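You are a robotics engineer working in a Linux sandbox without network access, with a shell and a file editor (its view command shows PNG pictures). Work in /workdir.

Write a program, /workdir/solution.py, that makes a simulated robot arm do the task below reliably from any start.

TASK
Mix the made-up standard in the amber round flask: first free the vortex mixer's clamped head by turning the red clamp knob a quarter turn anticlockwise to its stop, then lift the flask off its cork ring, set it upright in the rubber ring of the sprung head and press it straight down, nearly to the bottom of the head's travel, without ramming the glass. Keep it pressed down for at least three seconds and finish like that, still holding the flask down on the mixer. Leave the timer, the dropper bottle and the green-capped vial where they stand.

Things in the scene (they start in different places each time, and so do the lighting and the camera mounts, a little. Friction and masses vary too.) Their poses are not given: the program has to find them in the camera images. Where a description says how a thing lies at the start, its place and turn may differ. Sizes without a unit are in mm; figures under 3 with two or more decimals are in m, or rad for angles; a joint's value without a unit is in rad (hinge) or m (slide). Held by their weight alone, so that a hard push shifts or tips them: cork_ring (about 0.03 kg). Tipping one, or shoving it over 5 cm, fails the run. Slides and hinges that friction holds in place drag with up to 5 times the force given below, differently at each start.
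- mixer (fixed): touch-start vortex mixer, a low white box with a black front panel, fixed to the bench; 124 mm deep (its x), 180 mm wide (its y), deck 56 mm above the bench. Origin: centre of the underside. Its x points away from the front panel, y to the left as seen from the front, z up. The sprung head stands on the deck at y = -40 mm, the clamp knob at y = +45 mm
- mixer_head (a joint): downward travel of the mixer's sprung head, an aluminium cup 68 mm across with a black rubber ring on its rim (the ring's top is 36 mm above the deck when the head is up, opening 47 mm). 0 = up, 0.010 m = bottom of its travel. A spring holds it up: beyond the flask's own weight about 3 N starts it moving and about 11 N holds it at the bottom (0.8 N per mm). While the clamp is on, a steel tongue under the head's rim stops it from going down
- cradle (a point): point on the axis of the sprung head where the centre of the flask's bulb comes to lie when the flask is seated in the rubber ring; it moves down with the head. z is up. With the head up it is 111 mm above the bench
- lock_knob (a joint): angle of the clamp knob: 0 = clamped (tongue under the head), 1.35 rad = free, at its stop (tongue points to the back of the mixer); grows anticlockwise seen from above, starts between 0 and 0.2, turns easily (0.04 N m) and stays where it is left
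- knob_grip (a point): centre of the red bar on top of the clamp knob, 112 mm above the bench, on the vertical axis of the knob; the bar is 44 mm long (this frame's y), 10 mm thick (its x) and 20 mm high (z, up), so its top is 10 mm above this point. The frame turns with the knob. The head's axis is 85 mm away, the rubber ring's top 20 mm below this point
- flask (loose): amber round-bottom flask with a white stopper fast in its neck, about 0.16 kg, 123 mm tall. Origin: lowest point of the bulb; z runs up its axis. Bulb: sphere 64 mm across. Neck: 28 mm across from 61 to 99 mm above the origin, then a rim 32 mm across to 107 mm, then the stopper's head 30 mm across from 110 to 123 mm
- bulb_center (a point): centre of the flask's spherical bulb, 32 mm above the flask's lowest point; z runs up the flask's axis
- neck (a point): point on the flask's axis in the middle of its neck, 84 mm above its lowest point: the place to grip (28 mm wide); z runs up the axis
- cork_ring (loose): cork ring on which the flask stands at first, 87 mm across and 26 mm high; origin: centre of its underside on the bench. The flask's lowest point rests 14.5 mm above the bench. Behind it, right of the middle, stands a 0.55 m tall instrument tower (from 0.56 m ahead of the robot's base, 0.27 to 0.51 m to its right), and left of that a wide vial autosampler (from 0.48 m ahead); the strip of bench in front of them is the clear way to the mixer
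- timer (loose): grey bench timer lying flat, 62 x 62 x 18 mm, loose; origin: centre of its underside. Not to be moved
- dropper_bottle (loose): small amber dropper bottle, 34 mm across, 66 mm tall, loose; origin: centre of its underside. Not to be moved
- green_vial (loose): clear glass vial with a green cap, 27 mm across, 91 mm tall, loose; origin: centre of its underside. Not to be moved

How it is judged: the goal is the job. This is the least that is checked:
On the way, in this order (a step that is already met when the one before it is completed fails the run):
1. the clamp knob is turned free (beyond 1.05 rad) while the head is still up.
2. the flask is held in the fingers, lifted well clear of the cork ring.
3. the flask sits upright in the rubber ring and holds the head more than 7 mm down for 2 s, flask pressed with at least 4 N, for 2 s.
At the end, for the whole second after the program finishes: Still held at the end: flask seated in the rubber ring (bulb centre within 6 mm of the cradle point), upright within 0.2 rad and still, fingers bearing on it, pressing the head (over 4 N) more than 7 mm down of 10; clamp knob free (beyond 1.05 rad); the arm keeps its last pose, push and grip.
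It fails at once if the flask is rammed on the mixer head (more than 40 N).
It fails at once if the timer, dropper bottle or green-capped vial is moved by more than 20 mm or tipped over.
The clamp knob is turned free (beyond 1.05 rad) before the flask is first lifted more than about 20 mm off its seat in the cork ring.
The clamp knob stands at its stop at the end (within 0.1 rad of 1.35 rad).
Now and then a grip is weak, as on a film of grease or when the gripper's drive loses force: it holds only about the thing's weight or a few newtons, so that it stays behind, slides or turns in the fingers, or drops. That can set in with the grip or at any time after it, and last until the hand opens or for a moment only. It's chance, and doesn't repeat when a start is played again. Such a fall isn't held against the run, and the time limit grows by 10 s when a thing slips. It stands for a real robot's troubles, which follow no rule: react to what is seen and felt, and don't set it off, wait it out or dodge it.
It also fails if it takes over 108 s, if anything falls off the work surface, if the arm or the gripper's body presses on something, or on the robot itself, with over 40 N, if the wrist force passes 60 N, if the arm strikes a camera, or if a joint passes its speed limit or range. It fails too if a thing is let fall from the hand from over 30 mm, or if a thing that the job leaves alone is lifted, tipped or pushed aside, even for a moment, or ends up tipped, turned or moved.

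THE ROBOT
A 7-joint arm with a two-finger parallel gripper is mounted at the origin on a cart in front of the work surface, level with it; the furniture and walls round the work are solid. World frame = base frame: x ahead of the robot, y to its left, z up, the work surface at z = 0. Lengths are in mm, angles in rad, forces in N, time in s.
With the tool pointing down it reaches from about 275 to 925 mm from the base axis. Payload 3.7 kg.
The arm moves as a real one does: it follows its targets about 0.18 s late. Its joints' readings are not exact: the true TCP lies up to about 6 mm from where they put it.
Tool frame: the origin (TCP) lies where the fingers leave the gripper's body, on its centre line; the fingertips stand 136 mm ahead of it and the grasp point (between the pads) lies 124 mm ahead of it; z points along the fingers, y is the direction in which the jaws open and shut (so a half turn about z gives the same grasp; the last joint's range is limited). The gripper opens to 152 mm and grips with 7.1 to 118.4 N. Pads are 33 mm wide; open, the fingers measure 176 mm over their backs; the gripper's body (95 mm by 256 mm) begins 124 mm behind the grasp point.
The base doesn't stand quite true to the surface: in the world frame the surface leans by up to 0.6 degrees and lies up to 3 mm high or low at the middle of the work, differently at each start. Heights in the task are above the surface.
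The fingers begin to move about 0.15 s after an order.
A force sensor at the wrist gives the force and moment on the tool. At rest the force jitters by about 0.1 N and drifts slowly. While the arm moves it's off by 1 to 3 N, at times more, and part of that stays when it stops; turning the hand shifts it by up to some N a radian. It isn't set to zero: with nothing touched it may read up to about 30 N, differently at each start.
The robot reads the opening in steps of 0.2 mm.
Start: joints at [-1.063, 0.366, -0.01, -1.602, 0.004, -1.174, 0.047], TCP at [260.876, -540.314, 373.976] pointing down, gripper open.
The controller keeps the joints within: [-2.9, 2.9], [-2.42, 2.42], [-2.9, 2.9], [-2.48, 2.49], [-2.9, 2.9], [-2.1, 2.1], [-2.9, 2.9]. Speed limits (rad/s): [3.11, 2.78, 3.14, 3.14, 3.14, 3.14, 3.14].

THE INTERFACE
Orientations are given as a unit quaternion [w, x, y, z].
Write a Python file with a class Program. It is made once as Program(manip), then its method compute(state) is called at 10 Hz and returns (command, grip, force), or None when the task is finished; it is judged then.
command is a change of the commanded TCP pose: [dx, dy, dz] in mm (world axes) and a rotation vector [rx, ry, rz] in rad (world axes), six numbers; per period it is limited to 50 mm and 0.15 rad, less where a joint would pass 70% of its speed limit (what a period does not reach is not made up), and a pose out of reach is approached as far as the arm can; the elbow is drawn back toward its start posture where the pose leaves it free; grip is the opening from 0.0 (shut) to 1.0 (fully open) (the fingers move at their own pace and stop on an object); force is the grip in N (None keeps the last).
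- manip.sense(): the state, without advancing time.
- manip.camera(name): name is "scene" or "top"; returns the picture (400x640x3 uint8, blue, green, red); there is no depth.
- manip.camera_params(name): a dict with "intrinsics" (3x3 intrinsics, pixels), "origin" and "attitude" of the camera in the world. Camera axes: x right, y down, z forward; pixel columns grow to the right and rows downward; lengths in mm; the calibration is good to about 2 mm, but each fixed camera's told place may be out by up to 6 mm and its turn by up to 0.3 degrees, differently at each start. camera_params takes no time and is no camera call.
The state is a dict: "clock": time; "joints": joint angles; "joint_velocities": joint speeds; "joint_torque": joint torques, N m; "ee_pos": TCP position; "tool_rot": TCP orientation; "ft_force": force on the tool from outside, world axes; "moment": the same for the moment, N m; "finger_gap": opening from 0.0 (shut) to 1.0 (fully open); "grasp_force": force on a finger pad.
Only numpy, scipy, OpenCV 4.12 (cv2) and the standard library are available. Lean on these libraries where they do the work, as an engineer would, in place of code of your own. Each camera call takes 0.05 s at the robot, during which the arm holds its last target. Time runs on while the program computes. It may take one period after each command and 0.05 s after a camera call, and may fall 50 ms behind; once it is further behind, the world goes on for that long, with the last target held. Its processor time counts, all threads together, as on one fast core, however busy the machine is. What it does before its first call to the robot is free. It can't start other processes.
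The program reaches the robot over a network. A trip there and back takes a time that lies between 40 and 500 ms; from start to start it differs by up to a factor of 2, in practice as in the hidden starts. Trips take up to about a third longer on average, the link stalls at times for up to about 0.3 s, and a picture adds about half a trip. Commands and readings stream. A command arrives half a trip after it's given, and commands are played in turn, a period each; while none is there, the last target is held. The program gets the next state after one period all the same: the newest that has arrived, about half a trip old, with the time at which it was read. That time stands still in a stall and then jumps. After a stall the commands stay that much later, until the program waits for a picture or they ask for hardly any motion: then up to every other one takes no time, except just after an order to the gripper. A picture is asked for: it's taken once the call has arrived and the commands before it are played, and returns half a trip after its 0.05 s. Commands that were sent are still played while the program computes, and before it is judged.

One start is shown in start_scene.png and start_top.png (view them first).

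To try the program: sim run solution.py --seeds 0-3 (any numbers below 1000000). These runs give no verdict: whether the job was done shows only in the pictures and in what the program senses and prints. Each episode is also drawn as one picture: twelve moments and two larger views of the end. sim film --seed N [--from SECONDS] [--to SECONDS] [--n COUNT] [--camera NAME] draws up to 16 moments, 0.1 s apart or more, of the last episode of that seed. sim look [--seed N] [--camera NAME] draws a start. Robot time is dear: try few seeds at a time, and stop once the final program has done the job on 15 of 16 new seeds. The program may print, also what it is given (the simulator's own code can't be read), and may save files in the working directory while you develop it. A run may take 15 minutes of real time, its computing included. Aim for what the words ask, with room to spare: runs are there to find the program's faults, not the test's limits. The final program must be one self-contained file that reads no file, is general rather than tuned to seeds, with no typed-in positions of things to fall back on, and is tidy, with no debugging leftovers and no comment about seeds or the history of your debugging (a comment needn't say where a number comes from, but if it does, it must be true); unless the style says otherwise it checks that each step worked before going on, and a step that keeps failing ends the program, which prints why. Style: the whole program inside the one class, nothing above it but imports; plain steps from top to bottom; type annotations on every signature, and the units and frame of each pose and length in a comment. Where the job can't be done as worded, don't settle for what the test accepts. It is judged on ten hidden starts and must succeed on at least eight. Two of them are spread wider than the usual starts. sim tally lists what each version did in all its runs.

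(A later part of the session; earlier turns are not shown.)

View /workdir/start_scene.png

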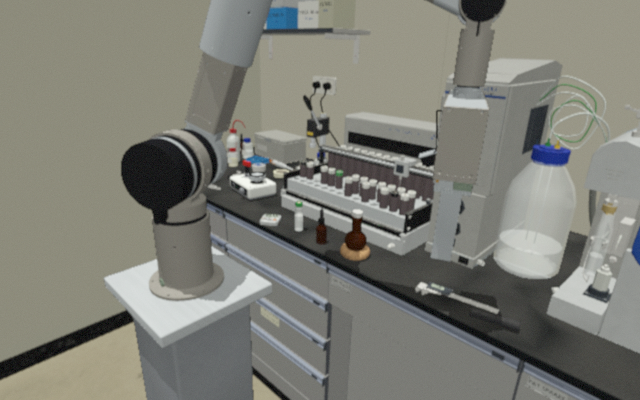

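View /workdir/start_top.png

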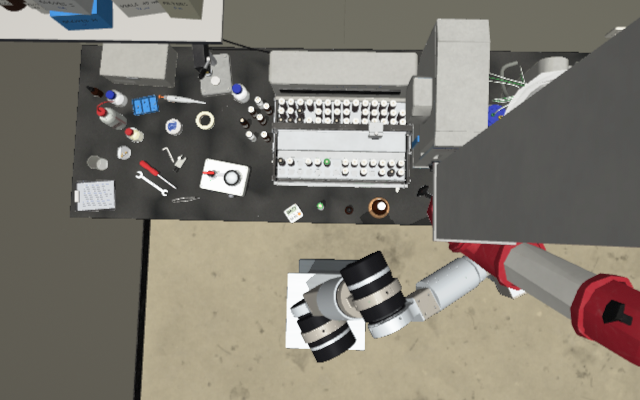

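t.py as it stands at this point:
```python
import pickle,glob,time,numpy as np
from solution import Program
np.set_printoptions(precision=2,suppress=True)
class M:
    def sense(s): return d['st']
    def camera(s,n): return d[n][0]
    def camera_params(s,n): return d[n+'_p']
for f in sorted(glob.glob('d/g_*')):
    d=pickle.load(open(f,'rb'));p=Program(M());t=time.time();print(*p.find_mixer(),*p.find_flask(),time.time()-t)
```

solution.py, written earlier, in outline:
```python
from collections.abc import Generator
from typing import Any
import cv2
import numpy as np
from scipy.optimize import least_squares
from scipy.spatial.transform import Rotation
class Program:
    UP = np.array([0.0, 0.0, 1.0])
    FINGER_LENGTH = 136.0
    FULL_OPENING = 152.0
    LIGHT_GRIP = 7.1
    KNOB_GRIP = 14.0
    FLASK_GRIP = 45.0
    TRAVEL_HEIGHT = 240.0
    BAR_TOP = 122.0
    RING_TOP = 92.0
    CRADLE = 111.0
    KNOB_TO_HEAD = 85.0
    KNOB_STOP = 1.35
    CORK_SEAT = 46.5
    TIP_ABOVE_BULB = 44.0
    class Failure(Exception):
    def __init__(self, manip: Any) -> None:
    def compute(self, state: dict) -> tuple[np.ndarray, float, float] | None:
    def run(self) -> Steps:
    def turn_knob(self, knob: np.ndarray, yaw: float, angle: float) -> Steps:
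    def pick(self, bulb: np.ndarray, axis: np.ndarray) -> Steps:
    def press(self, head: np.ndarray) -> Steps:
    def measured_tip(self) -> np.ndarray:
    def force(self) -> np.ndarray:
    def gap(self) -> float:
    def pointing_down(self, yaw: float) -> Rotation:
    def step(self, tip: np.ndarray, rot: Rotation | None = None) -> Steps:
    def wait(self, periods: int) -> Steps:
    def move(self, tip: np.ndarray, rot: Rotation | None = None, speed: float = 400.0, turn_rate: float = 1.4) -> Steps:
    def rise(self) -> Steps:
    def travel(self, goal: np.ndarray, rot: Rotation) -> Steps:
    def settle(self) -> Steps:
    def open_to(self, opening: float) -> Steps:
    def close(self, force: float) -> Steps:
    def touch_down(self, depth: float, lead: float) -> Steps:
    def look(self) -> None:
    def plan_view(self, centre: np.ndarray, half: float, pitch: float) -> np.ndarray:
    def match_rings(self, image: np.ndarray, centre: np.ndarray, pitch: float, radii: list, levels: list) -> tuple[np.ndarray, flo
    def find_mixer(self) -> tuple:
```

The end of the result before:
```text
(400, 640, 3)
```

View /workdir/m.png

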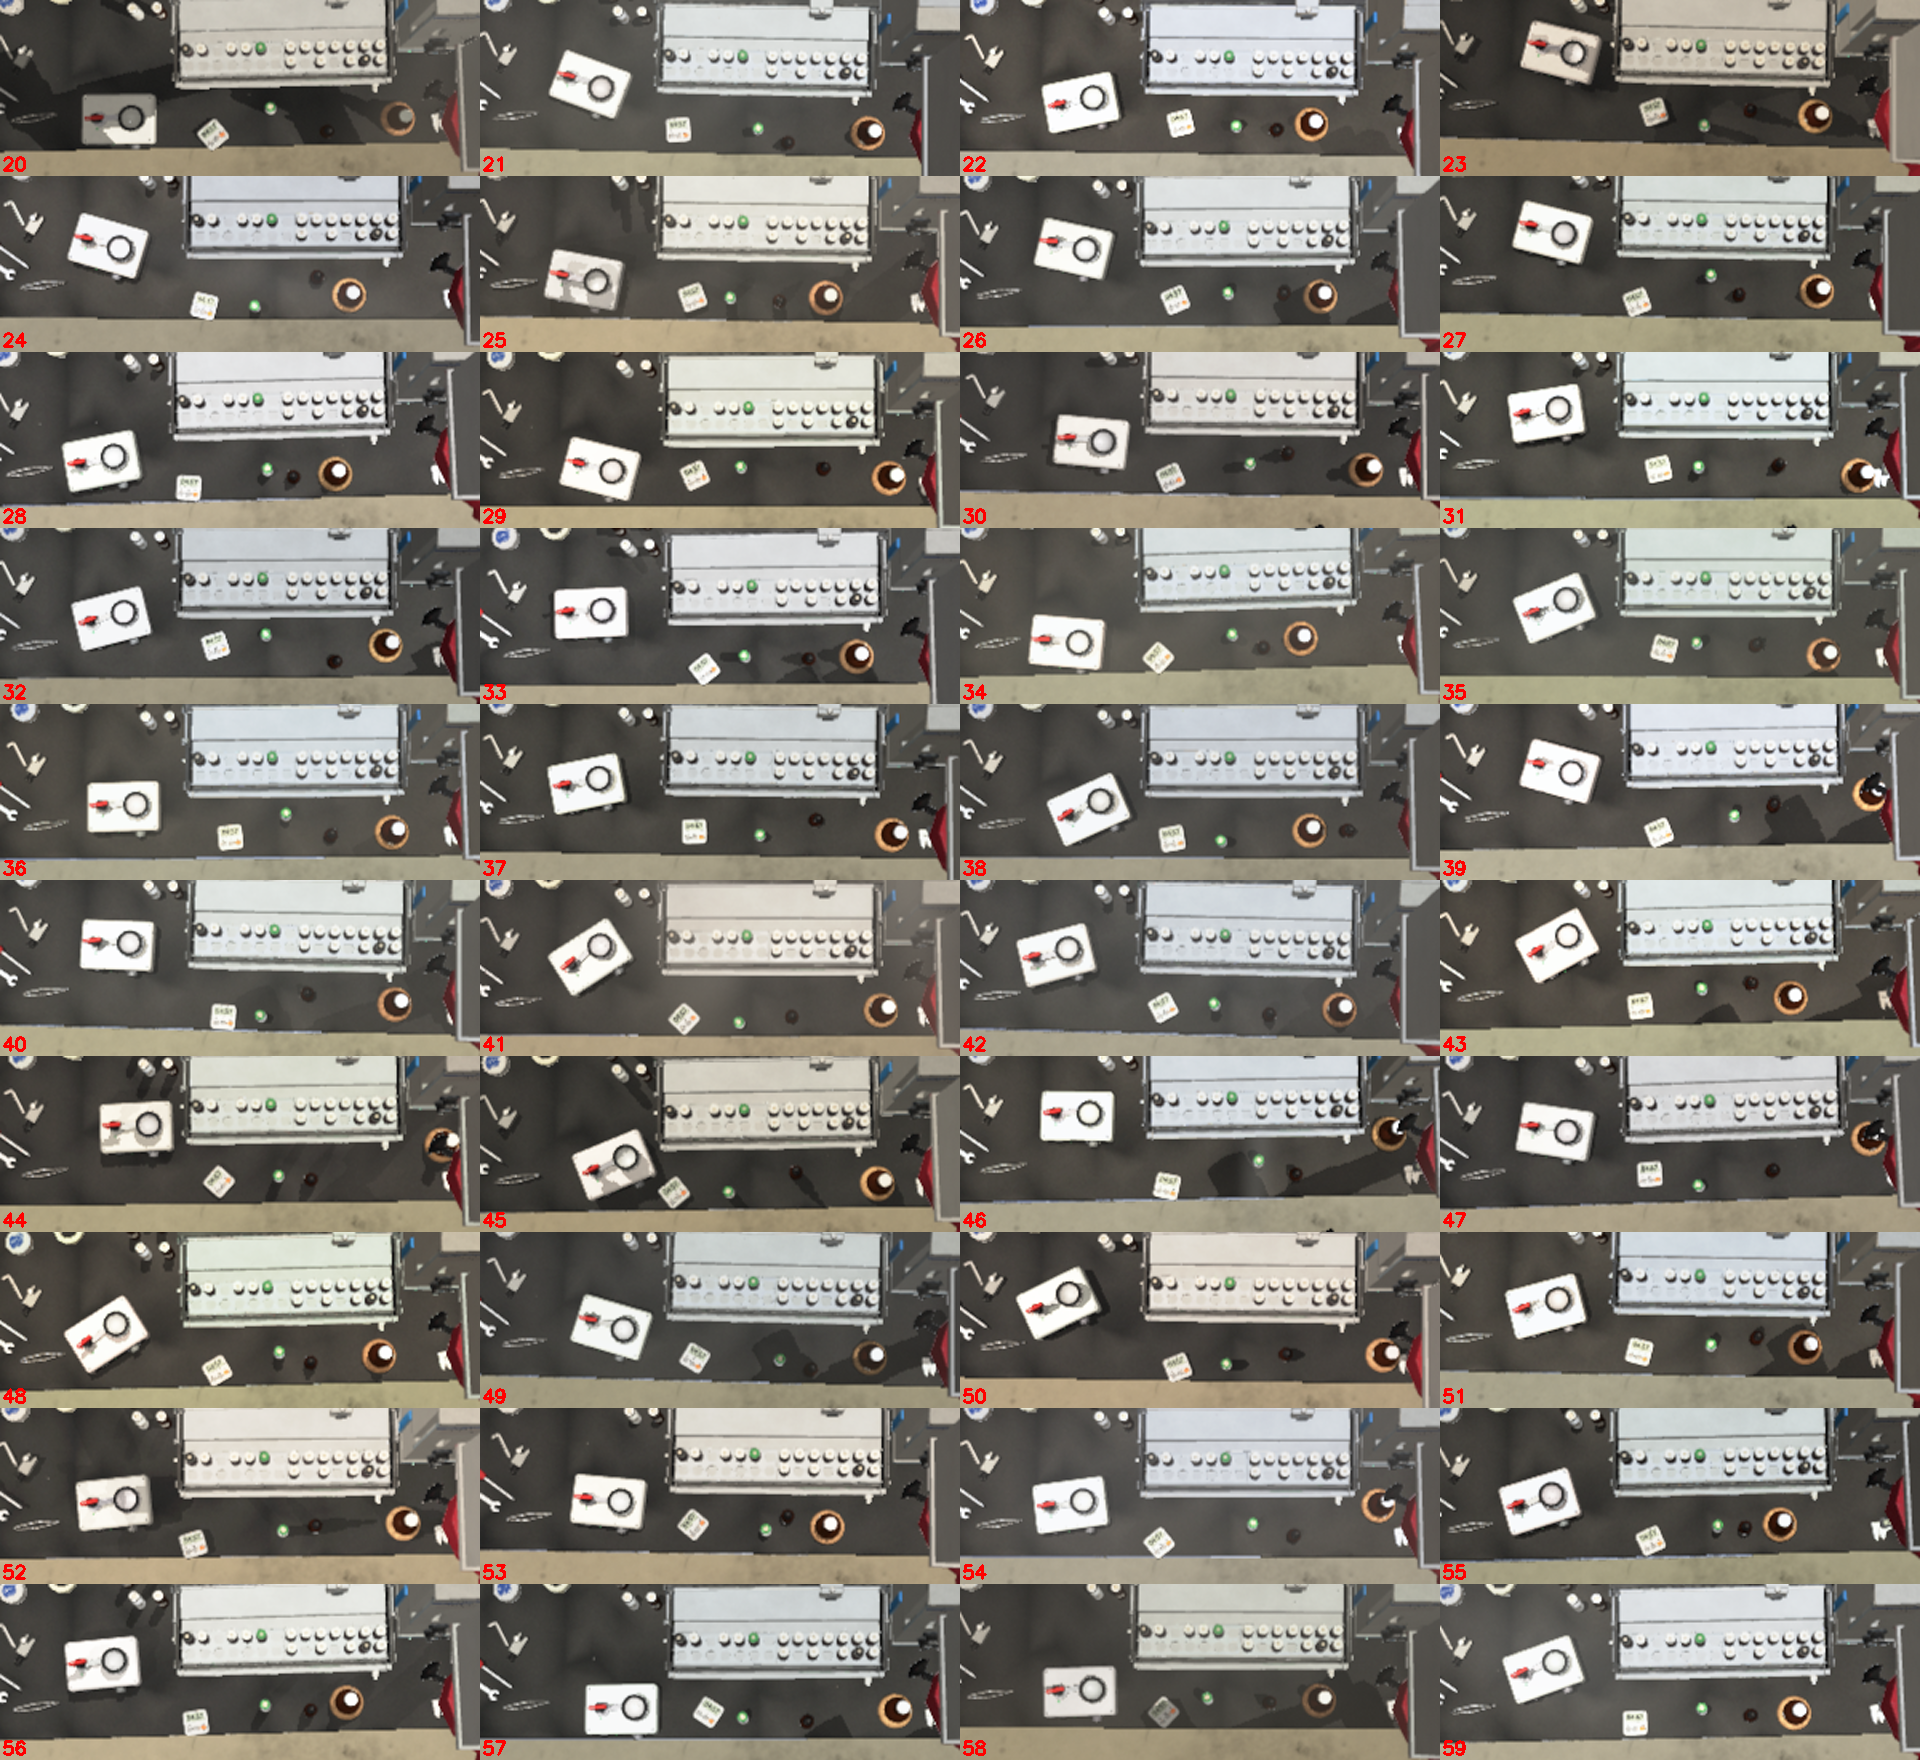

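```bash
cd /workdir; cat > t.py <<'E'
import pickle,glob,cv2,numpy as np
from scipy.spatial.transform import Rotation as R
d=pickle.load(open(sorted(glob.glob('d/g_*'))[1],'rb'))
p=d['scene_p'];Rm=R.from_quat(p['attitude'],scalar_first=True).as_matrix()
im=cv2.resize(d['scene'][0][90:260,250:470],None,fx=6,fy=6,interpolation=cv2.INTER_CUBIC)
def pr(X):
    u=p['intrinsics']@Rm.T@(np.array(X)-p['origin']);return tuple(int(a) for a in((u[:2]/u[2]-[250,90]+.5)*6))
for x,y in((520,215),(660,215),(720,215),(660,-200)):
    for z in range(0,301,50): cv2.circle(im,pr([x,y,z]),3,(0,0,255),-1); cv2.putText(im,str(z),pr([x,y,z]),0,.5,(0,255,255))
cv2.imwrite('m.png',im)
E
python3 t.py
```

View /workdir/m.png

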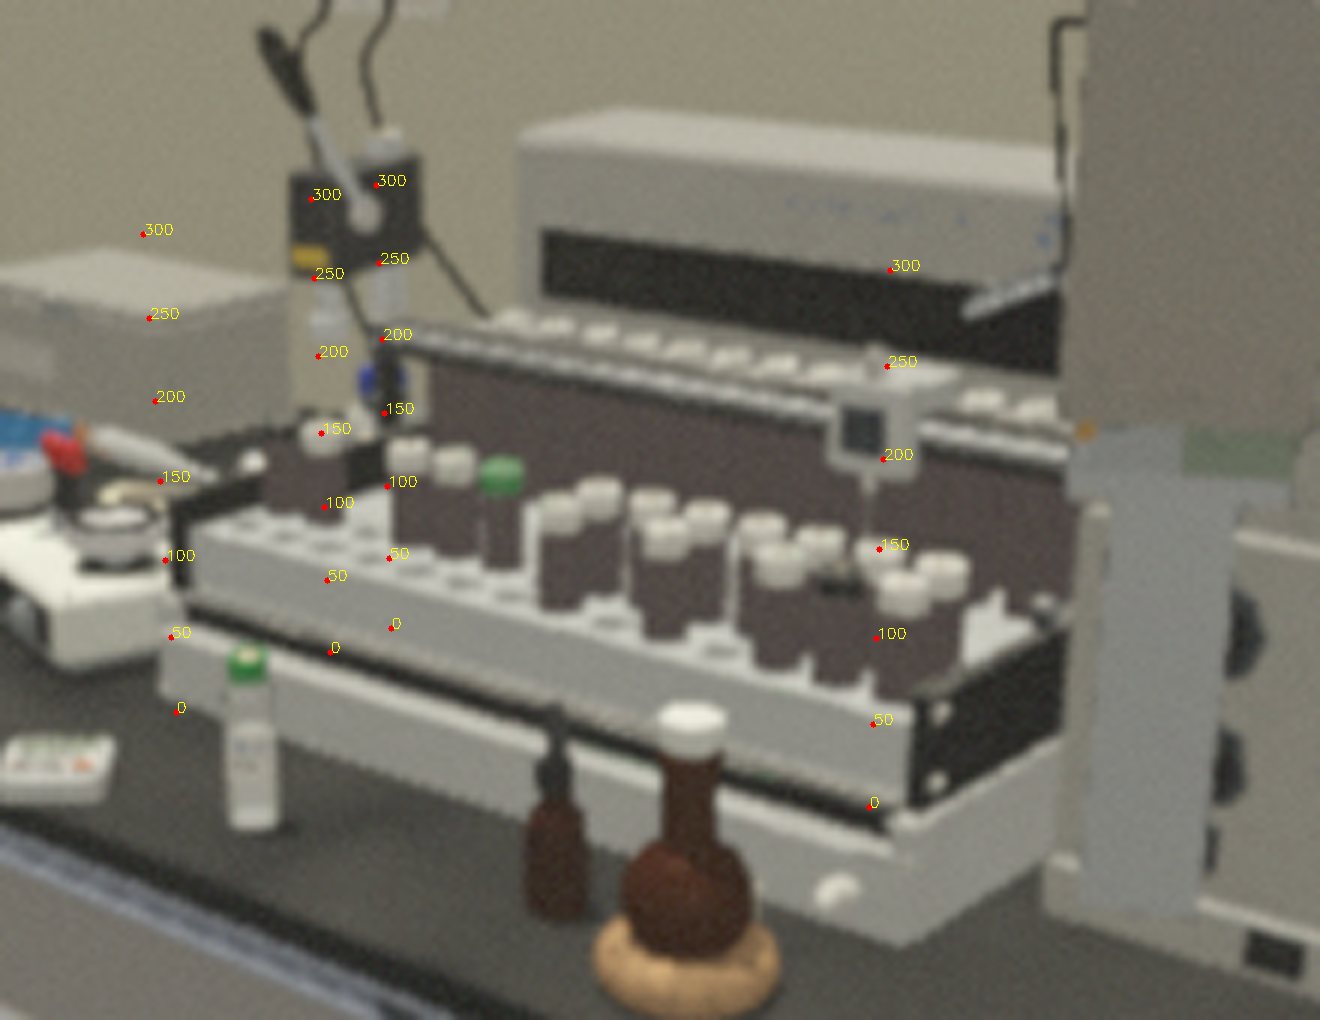

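```bash
cd /workdir; cat > solution.py <<'E'
from collections.abc import Generator
from typing import Any

import cv2
import numpy as np
from scipy.spatial.transform import Rotation


class Program:
    """Frees the vortex mixer's clamp, then presses the flask down on its head and holds it there.

    Lengths are in mm, angles in rad, forces in N, times in s. Points and directions are in the world
    frame and yaws are about its z axis. A "seen" point is where the top camera puts it. The arm is steered
    by its "tip", the point midway between the fingertips, as the joints report it. The two disagree by
    several mm, so the knob is felt out first and the difference is applied to what is seen.

    Each step is a generator that yields one command per period and raises StepFailed if it did not work.
    """

    Steps = Generator[np.ndarray, None, Any]

    UP = np.array([0.0, 0.0, 1.0])  # world frame; in the tool frame, along the fingers
    ATTEMPTS = 3

    # Gripper
    FINGER_LENGTH = 136.0  # mm, TCP to tip along the tool's z
    FULL_OPENING = 152.0  # mm
    CLEAR_OPENING = 62.0  # mm, passes round the bar or the neck
    LIGHT_GRIP, KNOB_GRIP, FLASK_GRIP = 7.1, 14.0, 45.0  # N

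    # Way between the cork ring and the mixer
    TRAVEL_HEIGHT = 235.0  # mm, world z of the tip
    LANE_X = 410.0  # mm, world x, well in front of the autosampler and the tower

    # Mixer
    BAR_TOP, RING_TOP, CRADLE = 122.0, 92.0, 111.0  # mm above the bench
    BAR_THICKNESS, BAR_LENGTH = 10.0, 44.0  # mm
    BAR_GRIP_DEPTH = 13.0  # mm, tip below the bar's top
    KNOB_TO_HEAD = 85.0  # mm, along the mixer's y
    KNOB_STOP = 1.35  # rad, from the clamped position
    PRESS_START = 4.6  # N at the wrist at which the head starts to move: flask's weight plus preload
    SPRING_RATE = 0.8  # N/mm
    PRESS_FORCE = 12.0  # N at the wrist, a little over 9 mm of the head's 10
    HOLD_TIME = 3.6  # s

    # Flask
    CORK_TOP, CORK_SEAT = 24.0, 46.5  # mm above the bench: cork's upper face, centre of the bulb on it
    GRIP_ABOVE_BULB, STOPPER_ABOVE_BULB = 30.0, 85.0  # mm from the bulb's centre along the flask's axis

    class StepFailed(Exception):
        """A step did not do its job; the message says why."""

    def __init__(self, manip: Any) -> None:
        self.manip = manip
        self.state = manip.sense()
        self.tip = self.measured_tip()  # commanded tip, mm, world
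        self.rot = self.measured_rot()  # commanded tool orientation, world
        self.opening = self.FULL_OPENING  # commanded gap, mm
        self.grip_force = self.LIGHT_GRIP  # N
        self.offset = np.zeros(3)  # felt minus seen position of the knob, mm, world
        self.neck_gap = 0.0  # gap when the flask was gripped, mm
        self.picture = np.zeros((1, 1, 3), np.float32)  # latest top picture
        self.script = self.run()

    def compute(self, state: dict) -> tuple[np.ndarray, float, float] | None:
        self.state = state
        try:
            return next(self.script), self.opening / self.FULL_OPENING, self.grip_force
        except StopIteration:
            print("Done: the flask is held down on the mixer.")
        except self.StepFailed as reason:
            print(f"Gave up: {reason}.")
        return None

    # The job

    def run(self) -> Steps:
        self.look()
        head = self.find_head()  # seen centre of the rubber ring's top, mm, world
        knob, yaw, angle = self.find_knob(head)

        for attempt in range(1, self.ATTEMPTS + 1):
            try:
                yield from self.turn_knob(knob, yaw, angle)
                yield from self.withdraw()
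                bulb, axis = yield from self.locate_flask(head)
                yield from self.travel(bulb + self.offset)
                self.look()
                angle = self.find_knob(head)[2]
                self.check(angle > self.KNOB_STOP - 0.06, f"the knob stands at {angle:.2f} rad, short of its stop")
                break
            except self.StepFailed as reason:
                self.check(attempt < self.ATTEMPTS, f"could not free the clamp: {reason}")
                print(f"Trying the knob again: {reason}.")
                yield from self.withdraw()

        for attempt in range(1, self.ATTEMPTS + 1):
            try:
                yield from self.grip_flask(bulb, axis)
                yield from self.lift_flask()
                yield from self.carry_flask(head)
                yield from self.press_flask()
                return
            except self.StepFailed as reason:
                self.check(attempt < self.ATTEMPTS, f"could not press the flask on the mixer: {reason}")
                print(f"Taking the flask again: {reason}.")
                yield from self.withdraw()
                bulb, axis = yield from self.locate_flask(head)

    def turn_knob(self, knob: np.ndarray, yaw: float, angle: float) -> Steps:
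        """Feels out the bar and turns it to its stop.

        knob: seen centre of the bar's top (mm, world); yaw: of the mixer; angle: of the knob on the mixer (rad).
        """
        # Of the two grips across the bar, take the one that leaves the last joint the most room for the turn.
        start = yaw + angle + np.pi / 2
        start -= np.pi * np.round((start + np.pi / 4 - np.arctan2(knob[1], knob[0])) / np.pi)
        across, along = self.pointing_down(start), self.pointing_down(start + np.pi / 2)

        centre = yield from self.feel_bar_top(knob + self.offset, across)  # mm, world
        centre -= self.BAR_GRIP_DEPTH * self.UP
        centre = yield from self.feel_bar_middle(centre, across, self.BAR_THICKNESS)
        centre = yield from self.feel_bar_middle(centre, along, self.BAR_LENGTH)
        self.offset = centre + self.BAR_GRIP_DEPTH * self.UP - knob

        yield from self.open_to(self.CLEAR_OPENING + 8)
        yield from self.move(centre, across)
        yield from self.settle()
        yield from self.close(self.KNOB_GRIP)
        self.check(abs(self.gap() - self.BAR_THICKNESS) < 4, "the bar is not flat between the pads")
        # The light grip gives way for the last 0.05 rad, which leaves the knob against its stop.
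        yield from self.move(centre, self.pointing_down(start - angle + self.KNOB_STOP + 0.05), turn_rate=0.9)
        yield from self.settle()

    def feel_bar_top(self, guess: np.ndarray, across: Rotation) -> Steps:
        """Taps the bar with the fingertips at or beside guess and returns the point touched (mm, world)."""
        self.opening = 6.0
        yield from self.travel(guess)
        for aside in (0.0, 20.0, -20.0):  # mm across the bar
            above = guess + across.apply([0, aside, 0]) + 20 * self.UP
            yield from self.move(above, across)
            yield from self.settle()
            touched = yield from self.touch(depth=36.0, lead=3.0)
            if touched is not None:
                yield from self.back_off(touched, 6.0)
                return touched
            yield from self.move(above)
        raise self.StepFailed("the fingers did not find the knob")

    def feel_bar_middle(self, centre: np.ndarray, rot: Rotation, width: float) -> Steps:
        """Pinches the bar where it is width mm wide; returns centre (mm, world) corrected along the jaws."""
        yield from self.open_to(width + 50)
        yield from self.move(centre, rot)
        yield from self.settle()
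        zero = self.force()
        yield from self.close(self.LIGHT_GRIP)
        # Off centre, one finger stops on the bar first and is pushed toward the side the bar is on.
        jaw = rot.apply([0, 1, 0])
        push, spare = (self.force() - zero) @ jaw, self.gap() - width
        self.check(spare > -3 and (spare < 3 or abs(push) > 2), "the fingers did not close on the bar")
        return centre + jaw * ((self.measured_tip() - centre) @ jaw + np.sign(push) * max(spare, 0) / 2)

    def locate_flask(self, head: np.ndarray) -> Steps:
        """Looks for the flask on the cork ring, then on the head, each time from the other end of the bench.

        Returns the seen centre of the bulb (mm, world) and the flask's axis (unit vector, world).
        """
        if np.linalg.norm((head - self.tip)[:2]) > 2 * self.KNOB_TO_HEAD:
            yield from self.travel(head)
        self.look()
        bulb = np.r_[self.find_cork()[:2], self.CORK_SEAT]
        if not self.sees_bulb(bulb):
            yield from self.travel(bulb)
            self.look()
            bulb = np.r_[head[:2], self.CRADLE]
            self.check(self.sees_bulb(bulb), "the flask is neither on the cork ring nor on the mixer")
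        return bulb, self.find_axis(bulb)

    def grip_flask(self, bulb: np.ndarray, axis: np.ndarray) -> Steps:
        """Grips the neck just above the bulb. bulb: its seen centre (mm, world); axis: the flask's (world)."""
        # The bench leans, so only part of the height error felt at the knob is expected here.
        neck = bulb + self.offset * [1, 1, 0.5] + (self.GRIP_ABOVE_BULB + 13) * axis
        rot = Rotation.align_vectors(axis, self.UP)[0] * self.pointing_down(0.0)
        yield from self.travel(neck)
        yield from self.move(neck + 70 * axis, rot)
        yield from self.move(neck, speed=150)
        yield from self.settle()

        # Close loosely round the rim, slowly, and slide down until the fingertips meet the bulb's shoulder.
        self.grip_force = self.LIGHT_GRIP
        for opening in np.linspace(self.opening, 32.5, 8):
            self.opening = opening
            yield from self.wait(1)
        yield from self.wait(3)
        shoulder = yield from self.touch(depth=32.0, lead=2.5)
        self.check(shoulder is not None, "the fingers did not find the bulb")
        yield from self.back_off(shoulder, 4.0)

        yield from self.close(self.FLASK_GRIP)
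        self.neck_gap = self.gap()
        self.check(24 < self.neck_gap < 33, "the fingers did not close on the neck")
        self.check(self.grip_is_sound(), "the grip is weak")

    def lift_flask(self) -> Steps:
        """Lifts the flask a little and sets it back if it does not come along properly."""
        yield from self.move(self.tip + 20 * self.UP)
        yield from self.wait(5)
        if not self.grip_is_sound():
            yield from self.settle()
            yield from self.touch(depth=22.0, lead=2.5)
            raise self.StepFailed("the flask slipped as it was lifted")

    def carry_flask(self, head: np.ndarray) -> Steps:
        """Brings the flask upright to just above the rubber ring. head: its seen top centre (mm, world)."""
        seat = np.r_[head[:2], self.CRADLE + self.GRIP_ABOVE_BULB] + self.offset  # tip with the flask seated
        yield from self.move(np.r_[self.tip[:2], self.TRAVEL_HEIGHT], self.pointing_down(0.0))
        yield from self.travel(seat)
        # A flask that has slid hangs lower, so the careful descent has to begin higher up.
        yield from self.move(seat + (18 if self.grip_is_sound() else 70) * self.UP)
        yield from self.settle()

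    def press_flask(self) -> Steps:
        """Lowers the flask into the ring, following its sideways push, and holds the head down by force."""
        zero = self.force()
        start_height = self.tip[2]  # mm, world z of the tip when the head began to move
        held_since = self.state["clock"]
        deadline = held_since + 25
        while self.state["clock"] < deadline:
            self.check(self.gap() > 20, "the flask fell out of the fingers")
            force, height = self.force() - zero, self.measured_tip()[2]
            load, sideways = force[2], np.linalg.norm(force[:2])
            if load < self.PRESS_START + 1:
                start_height = height
            elif not self.grip_is_sound():
                break

            # A bulb that rests on one side of the ring is pushed sideways by over half its load.
            seated = sideways < 0.45 * load and start_height - height > 5
            if not (seated and self.PRESS_FORCE - 0.9 < load < 25):
                held_since = self.state["clock"]
            elif self.state["clock"] - held_since > self.HOLD_TIME and load < 18:
                return

            shift = np.zeros(3)  # mm, world
            if load > 1.5 and sideways > 1.5:
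                shift[:2] = 0.05 * np.clip(force[:2], -6, 6)
            if load < self.PRESS_FORCE - 0.4 and height - self.tip[2] < 6:
                shift[2] = -min(0.09 * (self.PRESS_FORCE - load), 0.7)
            elif load > self.PRESS_FORCE + 3:
                shift[2] = 0.1
            yield from self.step(self.tip + shift, self.rot)

        # Let the head come up, so that the flask stands quietly in the ring when it is released.
        reason = "the head would not stay down" if self.grip_is_sound() else "the flask slipped on the way"
        travel = np.clip((load - self.PRESS_START) / self.SPRING_RATE, 0, 10)
        yield from self.move(self.measured_tip() + travel * self.UP, speed=15)
        yield from self.settle()
        raise self.StepFailed(reason)

    def withdraw(self) -> Steps:
        """Opens the fingers and takes the hand up, its long side along the bench."""
        yield from self.open_to(self.CLEAR_OPENING)
        yield from self.move(self.tip - self.rot.apply(70 * self.UP))
        yield from self.move(np.r_[self.tip[:2], self.TRAVEL_HEIGHT], self.pointing_down(0.0))

    def check(self, worked: bool, reason: str) -> None:
        if not worked:
            raise self.StepFailed(reason)

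    # Readings

    def measured_rot(self) -> Rotation:
        """Tool orientation, world."""
        return Rotation.from_quat(self.state["tool_rot"], scalar_first=True)

    def measured_tip(self) -> np.ndarray:
        """Tip position, mm, world."""
        return self.state["ee_pos"] + self.measured_rot().apply(self.FINGER_LENGTH * self.UP)

    def force(self) -> np.ndarray:
        """Wrist force, N, world; it has an unknown bias, so only differences count."""
        return np.array(self.state["ft_force"])

    def gap(self) -> float:
        """Distance between the pads, mm."""
        return self.state["finger_gap"] * self.FULL_OPENING

    def grip_is_sound(self) -> bool:
        """False once the grip has lost force or the flask's wider top has slid between the pads."""
        return self.state["grasp_force"] > self.FLASK_GRIP / 2 and abs(self.gap() - self.neck_gap) < 0.6

    # Motion

    def pointing_down(self, yaw: float) -> Rotation:
        """Tool orientation (world) with the fingers down and the tool's x at yaw rad."""
        return Rotation.from_euler("xz", [np.pi, yaw])

    def step(self, tip: np.ndarray, rot: Rotation) -> Steps:
        """Commands the tip (mm, world) and the orientation (world) for one period."""
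        shift = tip - self.tip - self.FINGER_LENGTH * (rot.apply(self.UP) - self.rot.apply(self.UP))
        turn = (rot * self.rot.inv()).as_rotvec()
        self.tip, self.rot = tip, rot
        yield np.r_[shift, turn]

    def wait(self, periods: int) -> Steps:
        for _ in range(periods):
            yield np.zeros(6)

    def ease(self, distance: float, speed: float, turn_time: float = 0.0) -> np.ndarray:
        """Smooth progress from 0 to 1, one value a period, over distance mm at up to speed mm/s."""
        duration = max(1.5 * distance / speed, np.sqrt(distance / 150), 1.5 * turn_time, 0.1)
        share = np.linspace(0, 1, int(np.ceil(10 * duration)) + 1)[1:]
        return share**2 * (3 - 2 * share)

    def move(self, tip: np.ndarray, rot: Rotation | None = None, speed: float = 400.0,
             turn_rate: float = 1.4) -> Steps:
        """Straight move to tip (mm, world) and rot (world) at up to speed mm/s and turn_rate rad/s."""
        tip0, rot0 = self.tip, self.rot
        turn = np.zeros(3) if rot is None else (rot * rot0.inv()).as_rotvec()
        for share in self.ease(np.linalg.norm(tip - tip0), speed, np.linalg.norm(turn) / turn_rate):
            yield from self.step(tip0 + share * (tip - tip0), Rotation.from_rotvec(share * turn) * rot0)

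    def travel(self, goal: np.ndarray) -> Steps:
        """Moves at travel height to above goal (mm, world); a long way curves along the clear strip."""
        start, end = self.tip, np.r_[goal[:2], self.TRAVEL_HEIGHT]
        if abs(end[1] - start[1]) < 200:
            yield from self.move(end)
            return
        controls = np.array([start, [self.LANE_X, *start[1:]], [self.LANE_X, *end[1:]], end])  # cubic Bezier
        controls[1:3, 1] += np.array([0.25, -0.25]) * (end[1] - start[1])
        for u in self.ease(np.linalg.norm(end - start), 400.0):
            weights = np.array([(1 - u)**3, 3 * u * (1 - u)**2, 3 * u**2 * (1 - u), u**3])
            yield from self.step(weights @ controls, self.rot)

    def settle(self) -> Steps:
        """Waits until fresh readings show the hand at rest at its target, for 2.5 s at most."""
        last_time, last_tip, calm = self.state["clock"], self.measured_tip(), 0
        for _ in range(25):
            yield from self.wait(1)
            if self.state["clock"] > last_time:
                tip = self.measured_tip()
                speed = np.linalg.norm(tip - last_tip) / (self.state["clock"] - last_time)  # mm/s
                twist = (self.measured_rot() * self.rot.inv()).magnitude()  # rad
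                calm = calm + 1 if speed < 4 and twist < 0.02 and np.linalg.norm(tip - self.tip) < 4 else 0
                last_time, last_tip = self.state["clock"], tip
            if calm >= 2:
                return

    def touch(self, depth: float, lead: float) -> Steps:
        """Creeps up to depth mm along the fingers; returns the tip (mm, world) at contact, or None.

        The target stays within about lead mm of the reported tip, which bounds the force whatever the delay.
        """
        zero, start, ahead = self.force(), self.tip, self.rot.apply(self.UP)
        for _ in range(150):
            behind = (self.tip - self.measured_tip()) @ ahead
            if (zero - self.force()) @ ahead > 3:
                return self.tip - behind * ahead
            if (self.measured_tip() - start) @ ahead > depth:
                break
            yield from self.step(self.tip + np.clip(1.3 * lead - behind, 0, lead / 5) * ahead, self.rot)
        return None

    def back_off(self, contact: np.ndarray, distance: float) -> Steps:
        """Draws the tip distance mm back from contact (mm, world) and waits until it has come away."""
        back = -self.rot.apply(self.UP)
        yield from self.step(contact + distance * back, self.rot)
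        for _ in range(20):
            if (self.measured_tip() - contact) @ back > 1:
                return
            yield from self.wait(1)

    def open_to(self, opening: float) -> Steps:
        """Sets the gap to opening mm and waits until it is nearly there."""
        self.opening = opening
        for _ in range(25):
            yield from self.wait(1)
            if abs(self.gap() - opening) < 8:
                return

    def close(self, force: float) -> Steps:
        """Closes with force N and waits until fresh readings show the fingers stopped, for 2 s at most."""
        self.opening, self.grip_force = 0.0, force
        last_time, last_gap, first_gap, calm = self.state["clock"], self.gap(), self.gap(), 0
        for _ in range(20):
            yield from self.wait(1)
            if self.state["clock"] > last_time:
                calm = calm + 1 if self.gap() < first_gap - 2 and abs(self.gap() - last_gap) < 0.4 else 0
                last_time, last_gap = self.state["clock"], self.gap()
            if calm >= 2:
                return

    # Vision

    def look(self) -> None:
        self.picture = self.manip.camera("top").astype(np.float32)

    def plan_view(self, centre: np.ndarray, half: float, pitch: float) -> np.ndarray:
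        """The picture projected on the level plane through centre (mm, world), half mm to each side.

        Columns run along world x and rows along world y, pitch mm apart.
        """
        camera = self.manip.camera_params("top")
        to_camera = Rotation.from_quat(camera["attitude"], scalar_first=True).as_matrix().T
        plane = np.c_[[pitch, 0, 0], [0, pitch, 0], centre - [half, half, 0] - camera["origin"]]
        size = int(2 * half / pitch) + 1
        return cv2.warpPerspective(self.picture, camera["intrinsics"] @ to_camera @ plane, (size, size),
                                   flags=cv2.INTER_LINEAR | cv2.WARP_INVERSE_MAP, borderMode=cv2.BORDER_REPLICATE)

    def radii(self, half: float, pitch: float) -> np.ndarray:
        """Each pixel's distance (mm) from the middle of a plan view."""
        reach = int(half / pitch)
        return pitch * np.hypot(*np.mgrid[-reach:reach + 1, -reach:reach + 1])

    def match_ring(self, image: np.ndarray, centre: np.ndarray, pitch: float, inner: float, outer: float,
                   margin: float) -> tuple[np.ndarray, float]:
        """Finds a bright ring (radii and surrounding margin in mm) in a plan view about centre (mm, world).

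        Returns the ring's centre (mm, world) and its correlation with the ideal ring.
        """
        radius = self.radii(outer + margin, pitch)
        ring = cv2.GaussianBlur(np.float32((radius >= inner) & (radius < outer)), (0, 0), 2 / pitch)
        column, row = cv2.minMaxLoc(cv2.matchTemplate(np.float32(image), ring, cv2.TM_CCOEFF))[3]
        patch = np.float32(image[row:row + len(ring), column:column + len(ring)])
        shift = (np.array([column, row]) + (len(ring) - len(image)) / 2) * pitch
        return centre + np.r_[shift, 0], cv2.matchTemplate(patch, ring, cv2.TM_CCOEFF_NORMED).item()

    def find_head(self) -> np.ndarray:
        """Seen centre of the black rubber ring's top, mm, world."""
        head = self.RING_TOP * self.UP
        for half, pitch, margin in ((950, 2.5, 9), (50, 0.5, 2)):
            darkness = -np.log(self.plan_view(head, half, pitch).mean(2) + 20)
            head, quality = self.match_ring(darkness, head, pitch, 26, 33, margin)
        self.check(quality > 0.5, "the mixer's head is not in sight")
        return head

    def find_knob(self, head: np.ndarray) -> tuple[np.ndarray, float, float]:
        """Seen centre of the red bar's top (mm, world), the mixer's yaw and the knob's angle on it (rad)."""
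        half = 125
        blue, green, red = cv2.split(self.plan_view(np.r_[head[:2], self.BAR_TOP - 8], half, 1))
        redness = np.clip(red - np.maximum(green, blue) - 20, 0, None) * (red > 1.3 * green)
        redness *= np.abs(self.radii(half, 1) - self.KNOB_TO_HEAD) < 32
        self.check(np.count_nonzero(redness) > 150, "the red knob is not in sight")
        bar = cv2.moments(np.minimum(redness, 0.6 * redness.max()))
        to_knob = np.array([bar["m10"], bar["m01"]]) / bar["m00"] - half
        to_knob *= self.KNOB_TO_HEAD / np.linalg.norm(to_knob)
        mixer_y = np.arctan2(to_knob[1], to_knob[0])
        bar_y = np.arctan2(2 * bar["mu11"], bar["mu20"] - bar["mu02"]) / 2
        angle = (bar_y - mixer_y + np.pi / 4) % np.pi - np.pi / 4
        return np.r_[head[:2] + to_knob, self.BAR_TOP], mixer_y - np.pi / 2, angle

    def find_cork(self) -> np.ndarray:
        """Seen centre of the cork ring's upper face, mm, world. Colour ratios keep shadows out of it."""
        cork = self.CORK_TOP * self.UP
        for half, pitch in ((950, 2.5), (60, 0.5)):
            blue, green, red = cv2.split(self.plan_view(cork, half, pitch) + 1)
            tan = np.clip(np.minimum(red - green, 1.5 * (green - blue)) / red - 0.1, 0, 0.1)
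            cork, quality = self.match_ring(tan * (green > 0.58 * red), cork, pitch, 33, 43.5, 6.5)
        self.check(quality > 0.35, "the cork ring is not in sight")
        return cork

    def sees_bulb(self, bulb: np.ndarray) -> bool:
        """Whether dark amber glass shows where a bulb centred at bulb (mm, world) would be."""
        blue, green, red = cv2.split(self.plan_view(bulb, 28, 1))
        amber = (red > 1.25 * green) & (green < 75)
        return amber[self.radii(28, 1) < 28].mean() > 0.2

    def find_axis(self, bulb: np.ndarray) -> np.ndarray:
        """The flask's axis (unit vector, world) from its seen bulb centre (mm, world) and its white stopper."""
        above = bulb + self.STOPPER_ABOVE_BULB * self.UP
        stopper, quality = self.match_ring(self.plan_view(above, 60, 0.5).min(2), above, 0.5, 0, 15, 5)
        axis = (stopper - bulb) / np.linalg.norm(stopper - bulb)
        # A partly hidden stopper, or a lean within the measuring error, gives no reason to tilt the hand.
        return axis if quality > 0.8 and np.linalg.norm(axis[:2]) > 0.06 else self.UP
E
cat > t.py <<'E'
import pickle,glob,time,numpy as np,cv2
from solution import Program
np.set_printoptions(precision=2,suppress=True,linewidth=200)
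class M:
    def sense(s): return d['st']
    def camera(s,n): return im
    def camera_params(s,n): return cp
class P(Program):
    def match_ring(s,*a):
        r=super().match_ring(*a); s.q.append(r[1]); s.last=r[0]; return r
D=[pickle.load(open(f,'rb')) for f in sorted(glob.glob('d/g_*'))]; d=D[0]
items=[(f'g{i}',x['top'][0],x['top_p']) for i,x in enumerate(D)]+[(str(i+19),cv2.imread(f'pics/look_{i}.png'),D[7]['top_p']) for i in range(1,41)]
L=[]
for n,im,cp in items:
    p=P(M());p.q=[];p.look()
    try:
        h=p.find_head();k,y,a=p.find_knob(h);c=p.find_cork();b=np.r_[c[:2],46.5];ax=p.find_axis(b)
    except Exception as e: print(n,e,p.q);continue
    bl,g,r=cv2.split(p.plan_view(b,28,1));am=((r>1.25*g)&(g<75))[p.radii(28,1)<28].mean()
    print(n,h[:2],'%.2f %.2f'%(y,a),c[:2],(p.last-c)[:2],ax,np.array(p.q),'%.2f'%am,p.sees_bulb(np.r_[h[:2],111]))
    v=np.uint8(p.plan_view(c,60,.5));cv2.circle(v,(120,120),87,(0,255,0));cv2.putText(v,n,(2,20),0,.6,(0,0,255),2);L.append(v)
cv2.imwrite('m.png',np.vstack([np.hstack(L[i:i+8]) for i in range(0,len(L)-7,8)]))
E
python3 t.py
```

View /workdir/m.png

```text
g0 [432.  305.5] -0.24 0.01 [ 425.5 -326. ] [-1.  0.] [0. 0. 1.] [0.83 0.83 0.75 0.77 0.95] 0.60 False
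g1 [570. 320.] -0.33 0.16 [ 423.5 -245.5] [ 0. -1.] [0. 0. 1.] [0.86 0.86 0.78 0.79 0.95] 0.58 False
g2 [570.5 322. ] -0.17 0.13 [ 437.5 -342. ] [-0.5 -1.5] [0. 0. 1.] [0.81 0.83 0.73 0.73 0.96] 0.63 False
g3 [559.5 423. ] 0.54 0.12 [ 409.5 -335. ] [ 1.  -0.5] [0. 0. 1.] [0.83 0.84 0.75 0.75 0.95] 0.62 False
g4 the mixer's head is not in sight [0.4051112234592438, 0.29620012640953064]
g5 [452.  308.5] -0.11 0.22 [ 417.  -303.5] [ 1.  -0.5] [0. 0. 1.] [0.89 0.9  0.75 0.76 0.98] 0.56 False
g6 the mixer's head is not in sight [0.3932529091835022, 0.2812860906124115]
g7 [508.5 334. ] -0.19 0.19 [ 420.5 -275.5] [-1.  -1.5] [0. 0. 1.] [0.85 0.87 0.81 0.81 0.95] 0.59 False
20 [421. 314.] 0.00 0.06 [ 412.5 -338.5] [ 0.  -0.5] [0. 0. 1.] [0.65 0.67 0.69 0.7  0.91] 0.03 False
21 [492.5 338.5] -0.39 0.15 [ 376.5 -312. ] [1.  0.5] [0. 0. 1.] [0.81 0.81 0.63 0.64 0.95] 0.57 False
22 the mixer's head is not in sight [0.3868562579154968, 0.26622435450553894]
23 [577.5 308. ] -0.26 0.13 [ 419.5 -281.5] [ 0.5 -1.5] [0. 0. 1.] [0.79 0.8  0.76 0.77 0.98] 0.61 False
24 [531.  341.5] -0.30 0.13 [ 413.5 -216. ] [-1.  1.] [0. 0. 1.] [0.85 0.87 0.85 0.87 0.98] 0.25 False
25 [450.  349.5] -0.23 0.04 [ 406.5 -208. ] [ 0. -1.] [0. 0. 1.] [0.8  0.8  0.62 0.62 0.98] 0.51 False
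26 [528.5 327. ] -0.23 0.15 [ 410.  -244.5] [1. 2.] [0. 0. 1.] [0.8  0.8  0.61 0.61 0.97] 0.52 False
27 [566.  331.5] -0.29 0.12 [ 422. -286.] [0. 0.] [0. 0. 1.] [0.79 0.79 0.75 0.77 0.94] 0.61 False
28 [453.  356.5] 0.16 0.03 [ 406.5 -181.5] [1.5 0. ] [0. 0. 1.] [0.84 0.85 0.78 0.8  0.95] 0.55 False
29 the mixer's head is not in sight [0.39850425720214844, 0.2785843014717102]
30 [487.5 285.5] -0.13 0.19 [ 414.  -358.5] [1.5 1. ] [0. 0. 1.] [0.8  0.8  0.71 0.72 0.94] 0.61 False
31 [569. 345.] 0.12 0.19 [ 399.5 -387. ] [ 2.  -0.5] [0. 0. 1.] [0.79 0.8  0.66 0.67 0.8 ] 0.67 False
32 [501.  331.5] 0.22 0.16 [ 416. -307.] [ 0.5 -0.5] [0. 0. 1.] [0.85 0.86 0.7  0.73 0.94] 0.61 False
33 [506.5 336. ] 0.01 0.13 [ 388.5 -284. ] [1.5 3. ] [0. 0. 1.] [0.79 0.79 0.78 0.8  0.94] 0.56 False
34 [428.5 343. ] -0.10 0.11 [ 435. -196.] [-1.  1.] [0. 0. 1.] [0.84 0.85 0.79 0.8  0.98] 0.22 False
35 [532.5 325.5] 0.36 0.03 [ 393. -302.] [0.5 0.5] [0. 0. 1.] [0.81 0.82 0.56 0.56 0.98] 0.52 False
36 [461.5 302. ] -0.01 0.15 [ 388.5 -322. ] [3. 2.] [0. 0. 1.] [0.81 0.81 0.68 0.69 0.97] 0.54 False
37 [525.5 344. ] 0.17 0.09 [ 381.5 -371. ] [ 1.  -0.5] [0. 0. 1.] [0.82 0.83 0.7  0.71 0.95] 0.64 False
38 [470. 292.] 0.38 0.23 [ 394.5 -217. ] [2. 2.] [0. 0. 1.] [0.83 0.83 0.75 0.76 0.98] 0.50 False
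39 the mixer's head is not in sight [0.39174187183380127, 0.2563146948814392]
40 [553.  317.5] -0.07 0.13 [ 398.5 -330. ] [2.  2.5] [0. 0. 1.] [0.8  0.8  0.57 0.57 0.96] 0.53 False
41 [546.5 340.5] 0.53 0.21 [ 383.5 -344. ] [2.5 0. ] [0. 0. 1.] [0.75 0.78 0.52 0.52 0.97] 0.58 False
42 [539.5 370. ] 0.21 0.09 [ 386. -291.] [2.5 1. ] [0. 0. 1.] [0.81 0.81 0.82 0.84 0.98] 0.28 False
43 the mixer's head is not in sight [0.3879367709159851, 0.2539713978767395]
44 [539.  271.5] 0.02 0.07 [ 484.5 -448.5] [ 0.5 -2. ] [0. 0. 1.] [0.8  0.81 0.6  0.6  0.92] 0.13 False
45 [459. 278.] 0.34 0.16 [ 391.  -336.5] [1.5 1. ] [0. 0. 1.] [0.77 0.78 0.74 0.76 0.97] 0.62 False
46 [567. 318.] -0.04 0.20 [ 513.5 -418. ] [-0.5  4. ] [0. 0. 1.] [0.86 0.86 0.64 0.64 0.63] 0.71 False
47 [522.  323.5] -0.18 0.20 [ 500.5 -415.5] [-38.   -7.5] [0. 0. 1.] [0.82 0.83 0.6  0.61 0.52] 0.54 False
48 [482.5 350. ] 0.53 0.20 [ 400.5 -291. ] [1.  1.5] [0. 0. 1.] [0.78 0.78 0.79 0.79 0.94] 0.58 False
49 [469.  283.5] -0.31 0.13 [ 395.  -317.5] [2.  0.5] [0. 0. 1.] [0.85 0.85 0.51 0.51 0.98] 0.43 False
50 [557. 368.] 0.42 0.07 [ 400. -399.] [0.5 0. ] [0. 0. 1.] [0.74 0.76 0.69 0.69 0.96] 0.66 False
51 [542.5 345.5] 0.24 0.19 [ 422.5 -256. ] [ 0.5 -1.5] [0. 0. 1.] [0.85 0.85 0.79 0.8  0.96] 0.59 False
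52 [484.5 325.5] 0.08 0.14 [ 420.5 -351.5] [0.5 0. ] [0. 0. 1.] [0.81 0.8  0.71 0.72 0.95] 0.64 False
53 [478.5 291.5] -0.13 0.03 [ 413.5 -211.5] [1.  2.5] [0. 0. 1.] [0.81 0.82 0.78 0.8  0.97] 0.54 False
54 [480.5 334. ] 0.11 0.05 [ 464. -390.] [-2.  -0.5] [0. 0. 1.] [0.81 0.82 0.66 0.67 0.7 ] 0.59 False
55 [496. 361.] 0.27 0.18 [ 420.5 -193.5] [ 2. -1.] [0. 0. 1.] [0.81 0.82 0.79 0.81 0.95] 0.57 False
56 [521. 355.] 0.06 0.15 [ 415. -210.] [0.5 0. ] [0. 0. 1.] [0.81 0.8  0.8  0.81 0.96] 0.56 False
57 [406. 257.] -0.02 0.10 [ 391.5 -380.5] [2.5 2. ] [0. 0. 1.] [0.82 0.83 0.7  0.71 0.95] 0.62 False
58 [450.5 311.5] 0.02 0.15 [ 419.5 -242. ] [-0.5 -0.5] [0. 0. 1.] [0.84 0.86 0.59 0.59 0.99] 0.17 False
59 the mixer's head is not in sight [0.3886346220970154, 0.26765337586402893]
```

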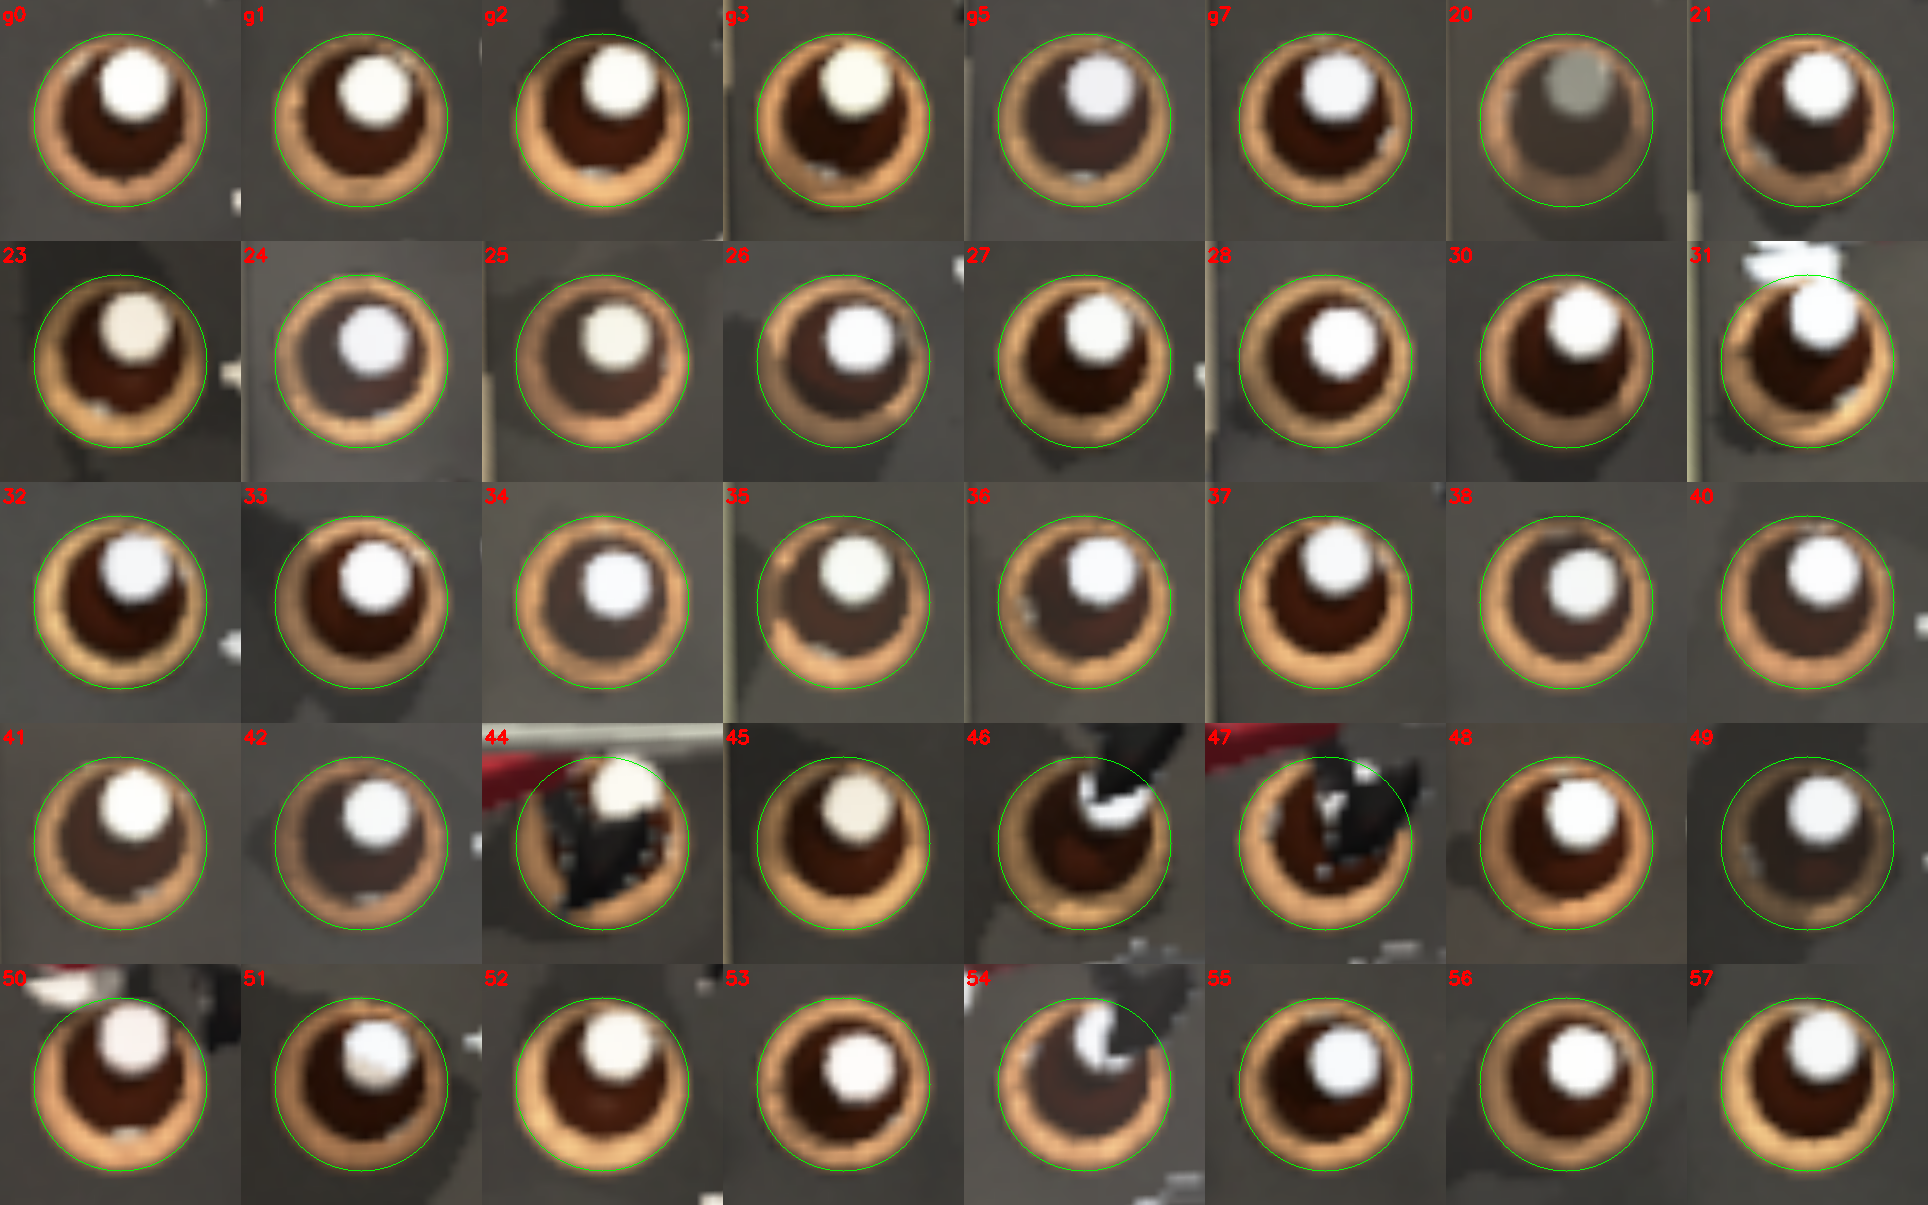

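```bash
cd /workdir; cat > edit.py <<'E'
s=open('solution.py').read()
a=s.index("        column, row = cv2.minMaxLoc"); b=s.index("    def find_head")
s=s[:a]+'''        contrast = cv2.matchTemplate(np.float32(image), ring, cv2.TM_CCOEFF)
        likeness = cv2.matchTemplate(np.float32(image), ring, cv2.TM_CCOEFF_NORMED)
        column, row = cv2.minMaxLoc(contrast * likeness**2)[3]
        shift = (np.array([column, row]) + (len(ring) - len(image)) / 2) * pitch
        return centre + np.r_[shift, 0], likeness[row, column]

'''+s[b:]
a=s.index('        """Whether dark amber'); b=s.index("    def find_axis")
s=s[:a]+'''        """Whether a dark bulb centred at bulb (mm, world) covers the light cork or aluminium cup below it."""
        red, radius = self.plan_view(bulb, 43, 1)[..., 2], self.radii(43, 1)
        inside, around = red[(radius > 20) & (radius < 26)], red[(radius > 36) & (radius < 43)]
        return bool(np.median(inside) < 0.62 * np.percentile(around, 80))

'''+s[b:]
open('solution.py','w').write(s)
s=open('t.py').read()
s=s.replace("bl,g,r=cv2.split(p.plan_view(b,28,1));am=((r>1.25*g)&(g<75))[p.radii(28,1)<28].mean()","am=ratio(p,b)").replace("p.sees_bulb(np.r_[h[:2],111])","'%.2f'%ratio(p,np.r_[h[:2],111])")
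s=s.replace("L=[]","""L=[]
def ratio(p,b):
    red,radius=p.plan_view(b,43,1)[...,2],p.radii(43,1)
    return np.median(red[(radius>20)&(radius<26)])/np.percentile(red[(radius>36)&(radius<43)],80)
for f in glob.glob('d/r_*'):
    _,im,cp,_=pickle.load(open(f,'rb'))[1][-1];p=P(M());p.q=[];p.look();c=p.find_cork();print('empty',c,p.q,ratio(p,np.r_[c[:2],46.5]))
""")
open('t.py','w').write(s)
E
python3 edit.py; python3 t.py
```

```text
Traceback (most recent call last):
  File "/workdir/t.py", line 18, in <module>
    _,im,cp,_=pickle.load(open(f,'rb'))[1][-1];p=P(M());p.q=[];p.look();c=p.find_cork();print('empty',c,p.q,ratio(p,np.r_[c[:2],46.5]))
                                                                          ~~~~~~~~~~~^^
  File "/workdir/solution.py", line 460, in find_cork
    self.check(quality > 0.35, "the cork ring is not in sight")
    ~~~~~~~~~~^^^^^^^^^^^^^^^^^^^^^^^^^^^^^^^^^^^^^^^^^^^^^^^^^
  File "/workdir/solution.py", line 268, in check
    raise self.StepFailed(reason)
solution.Program.StepFailed: the cork ring is not in sight
```

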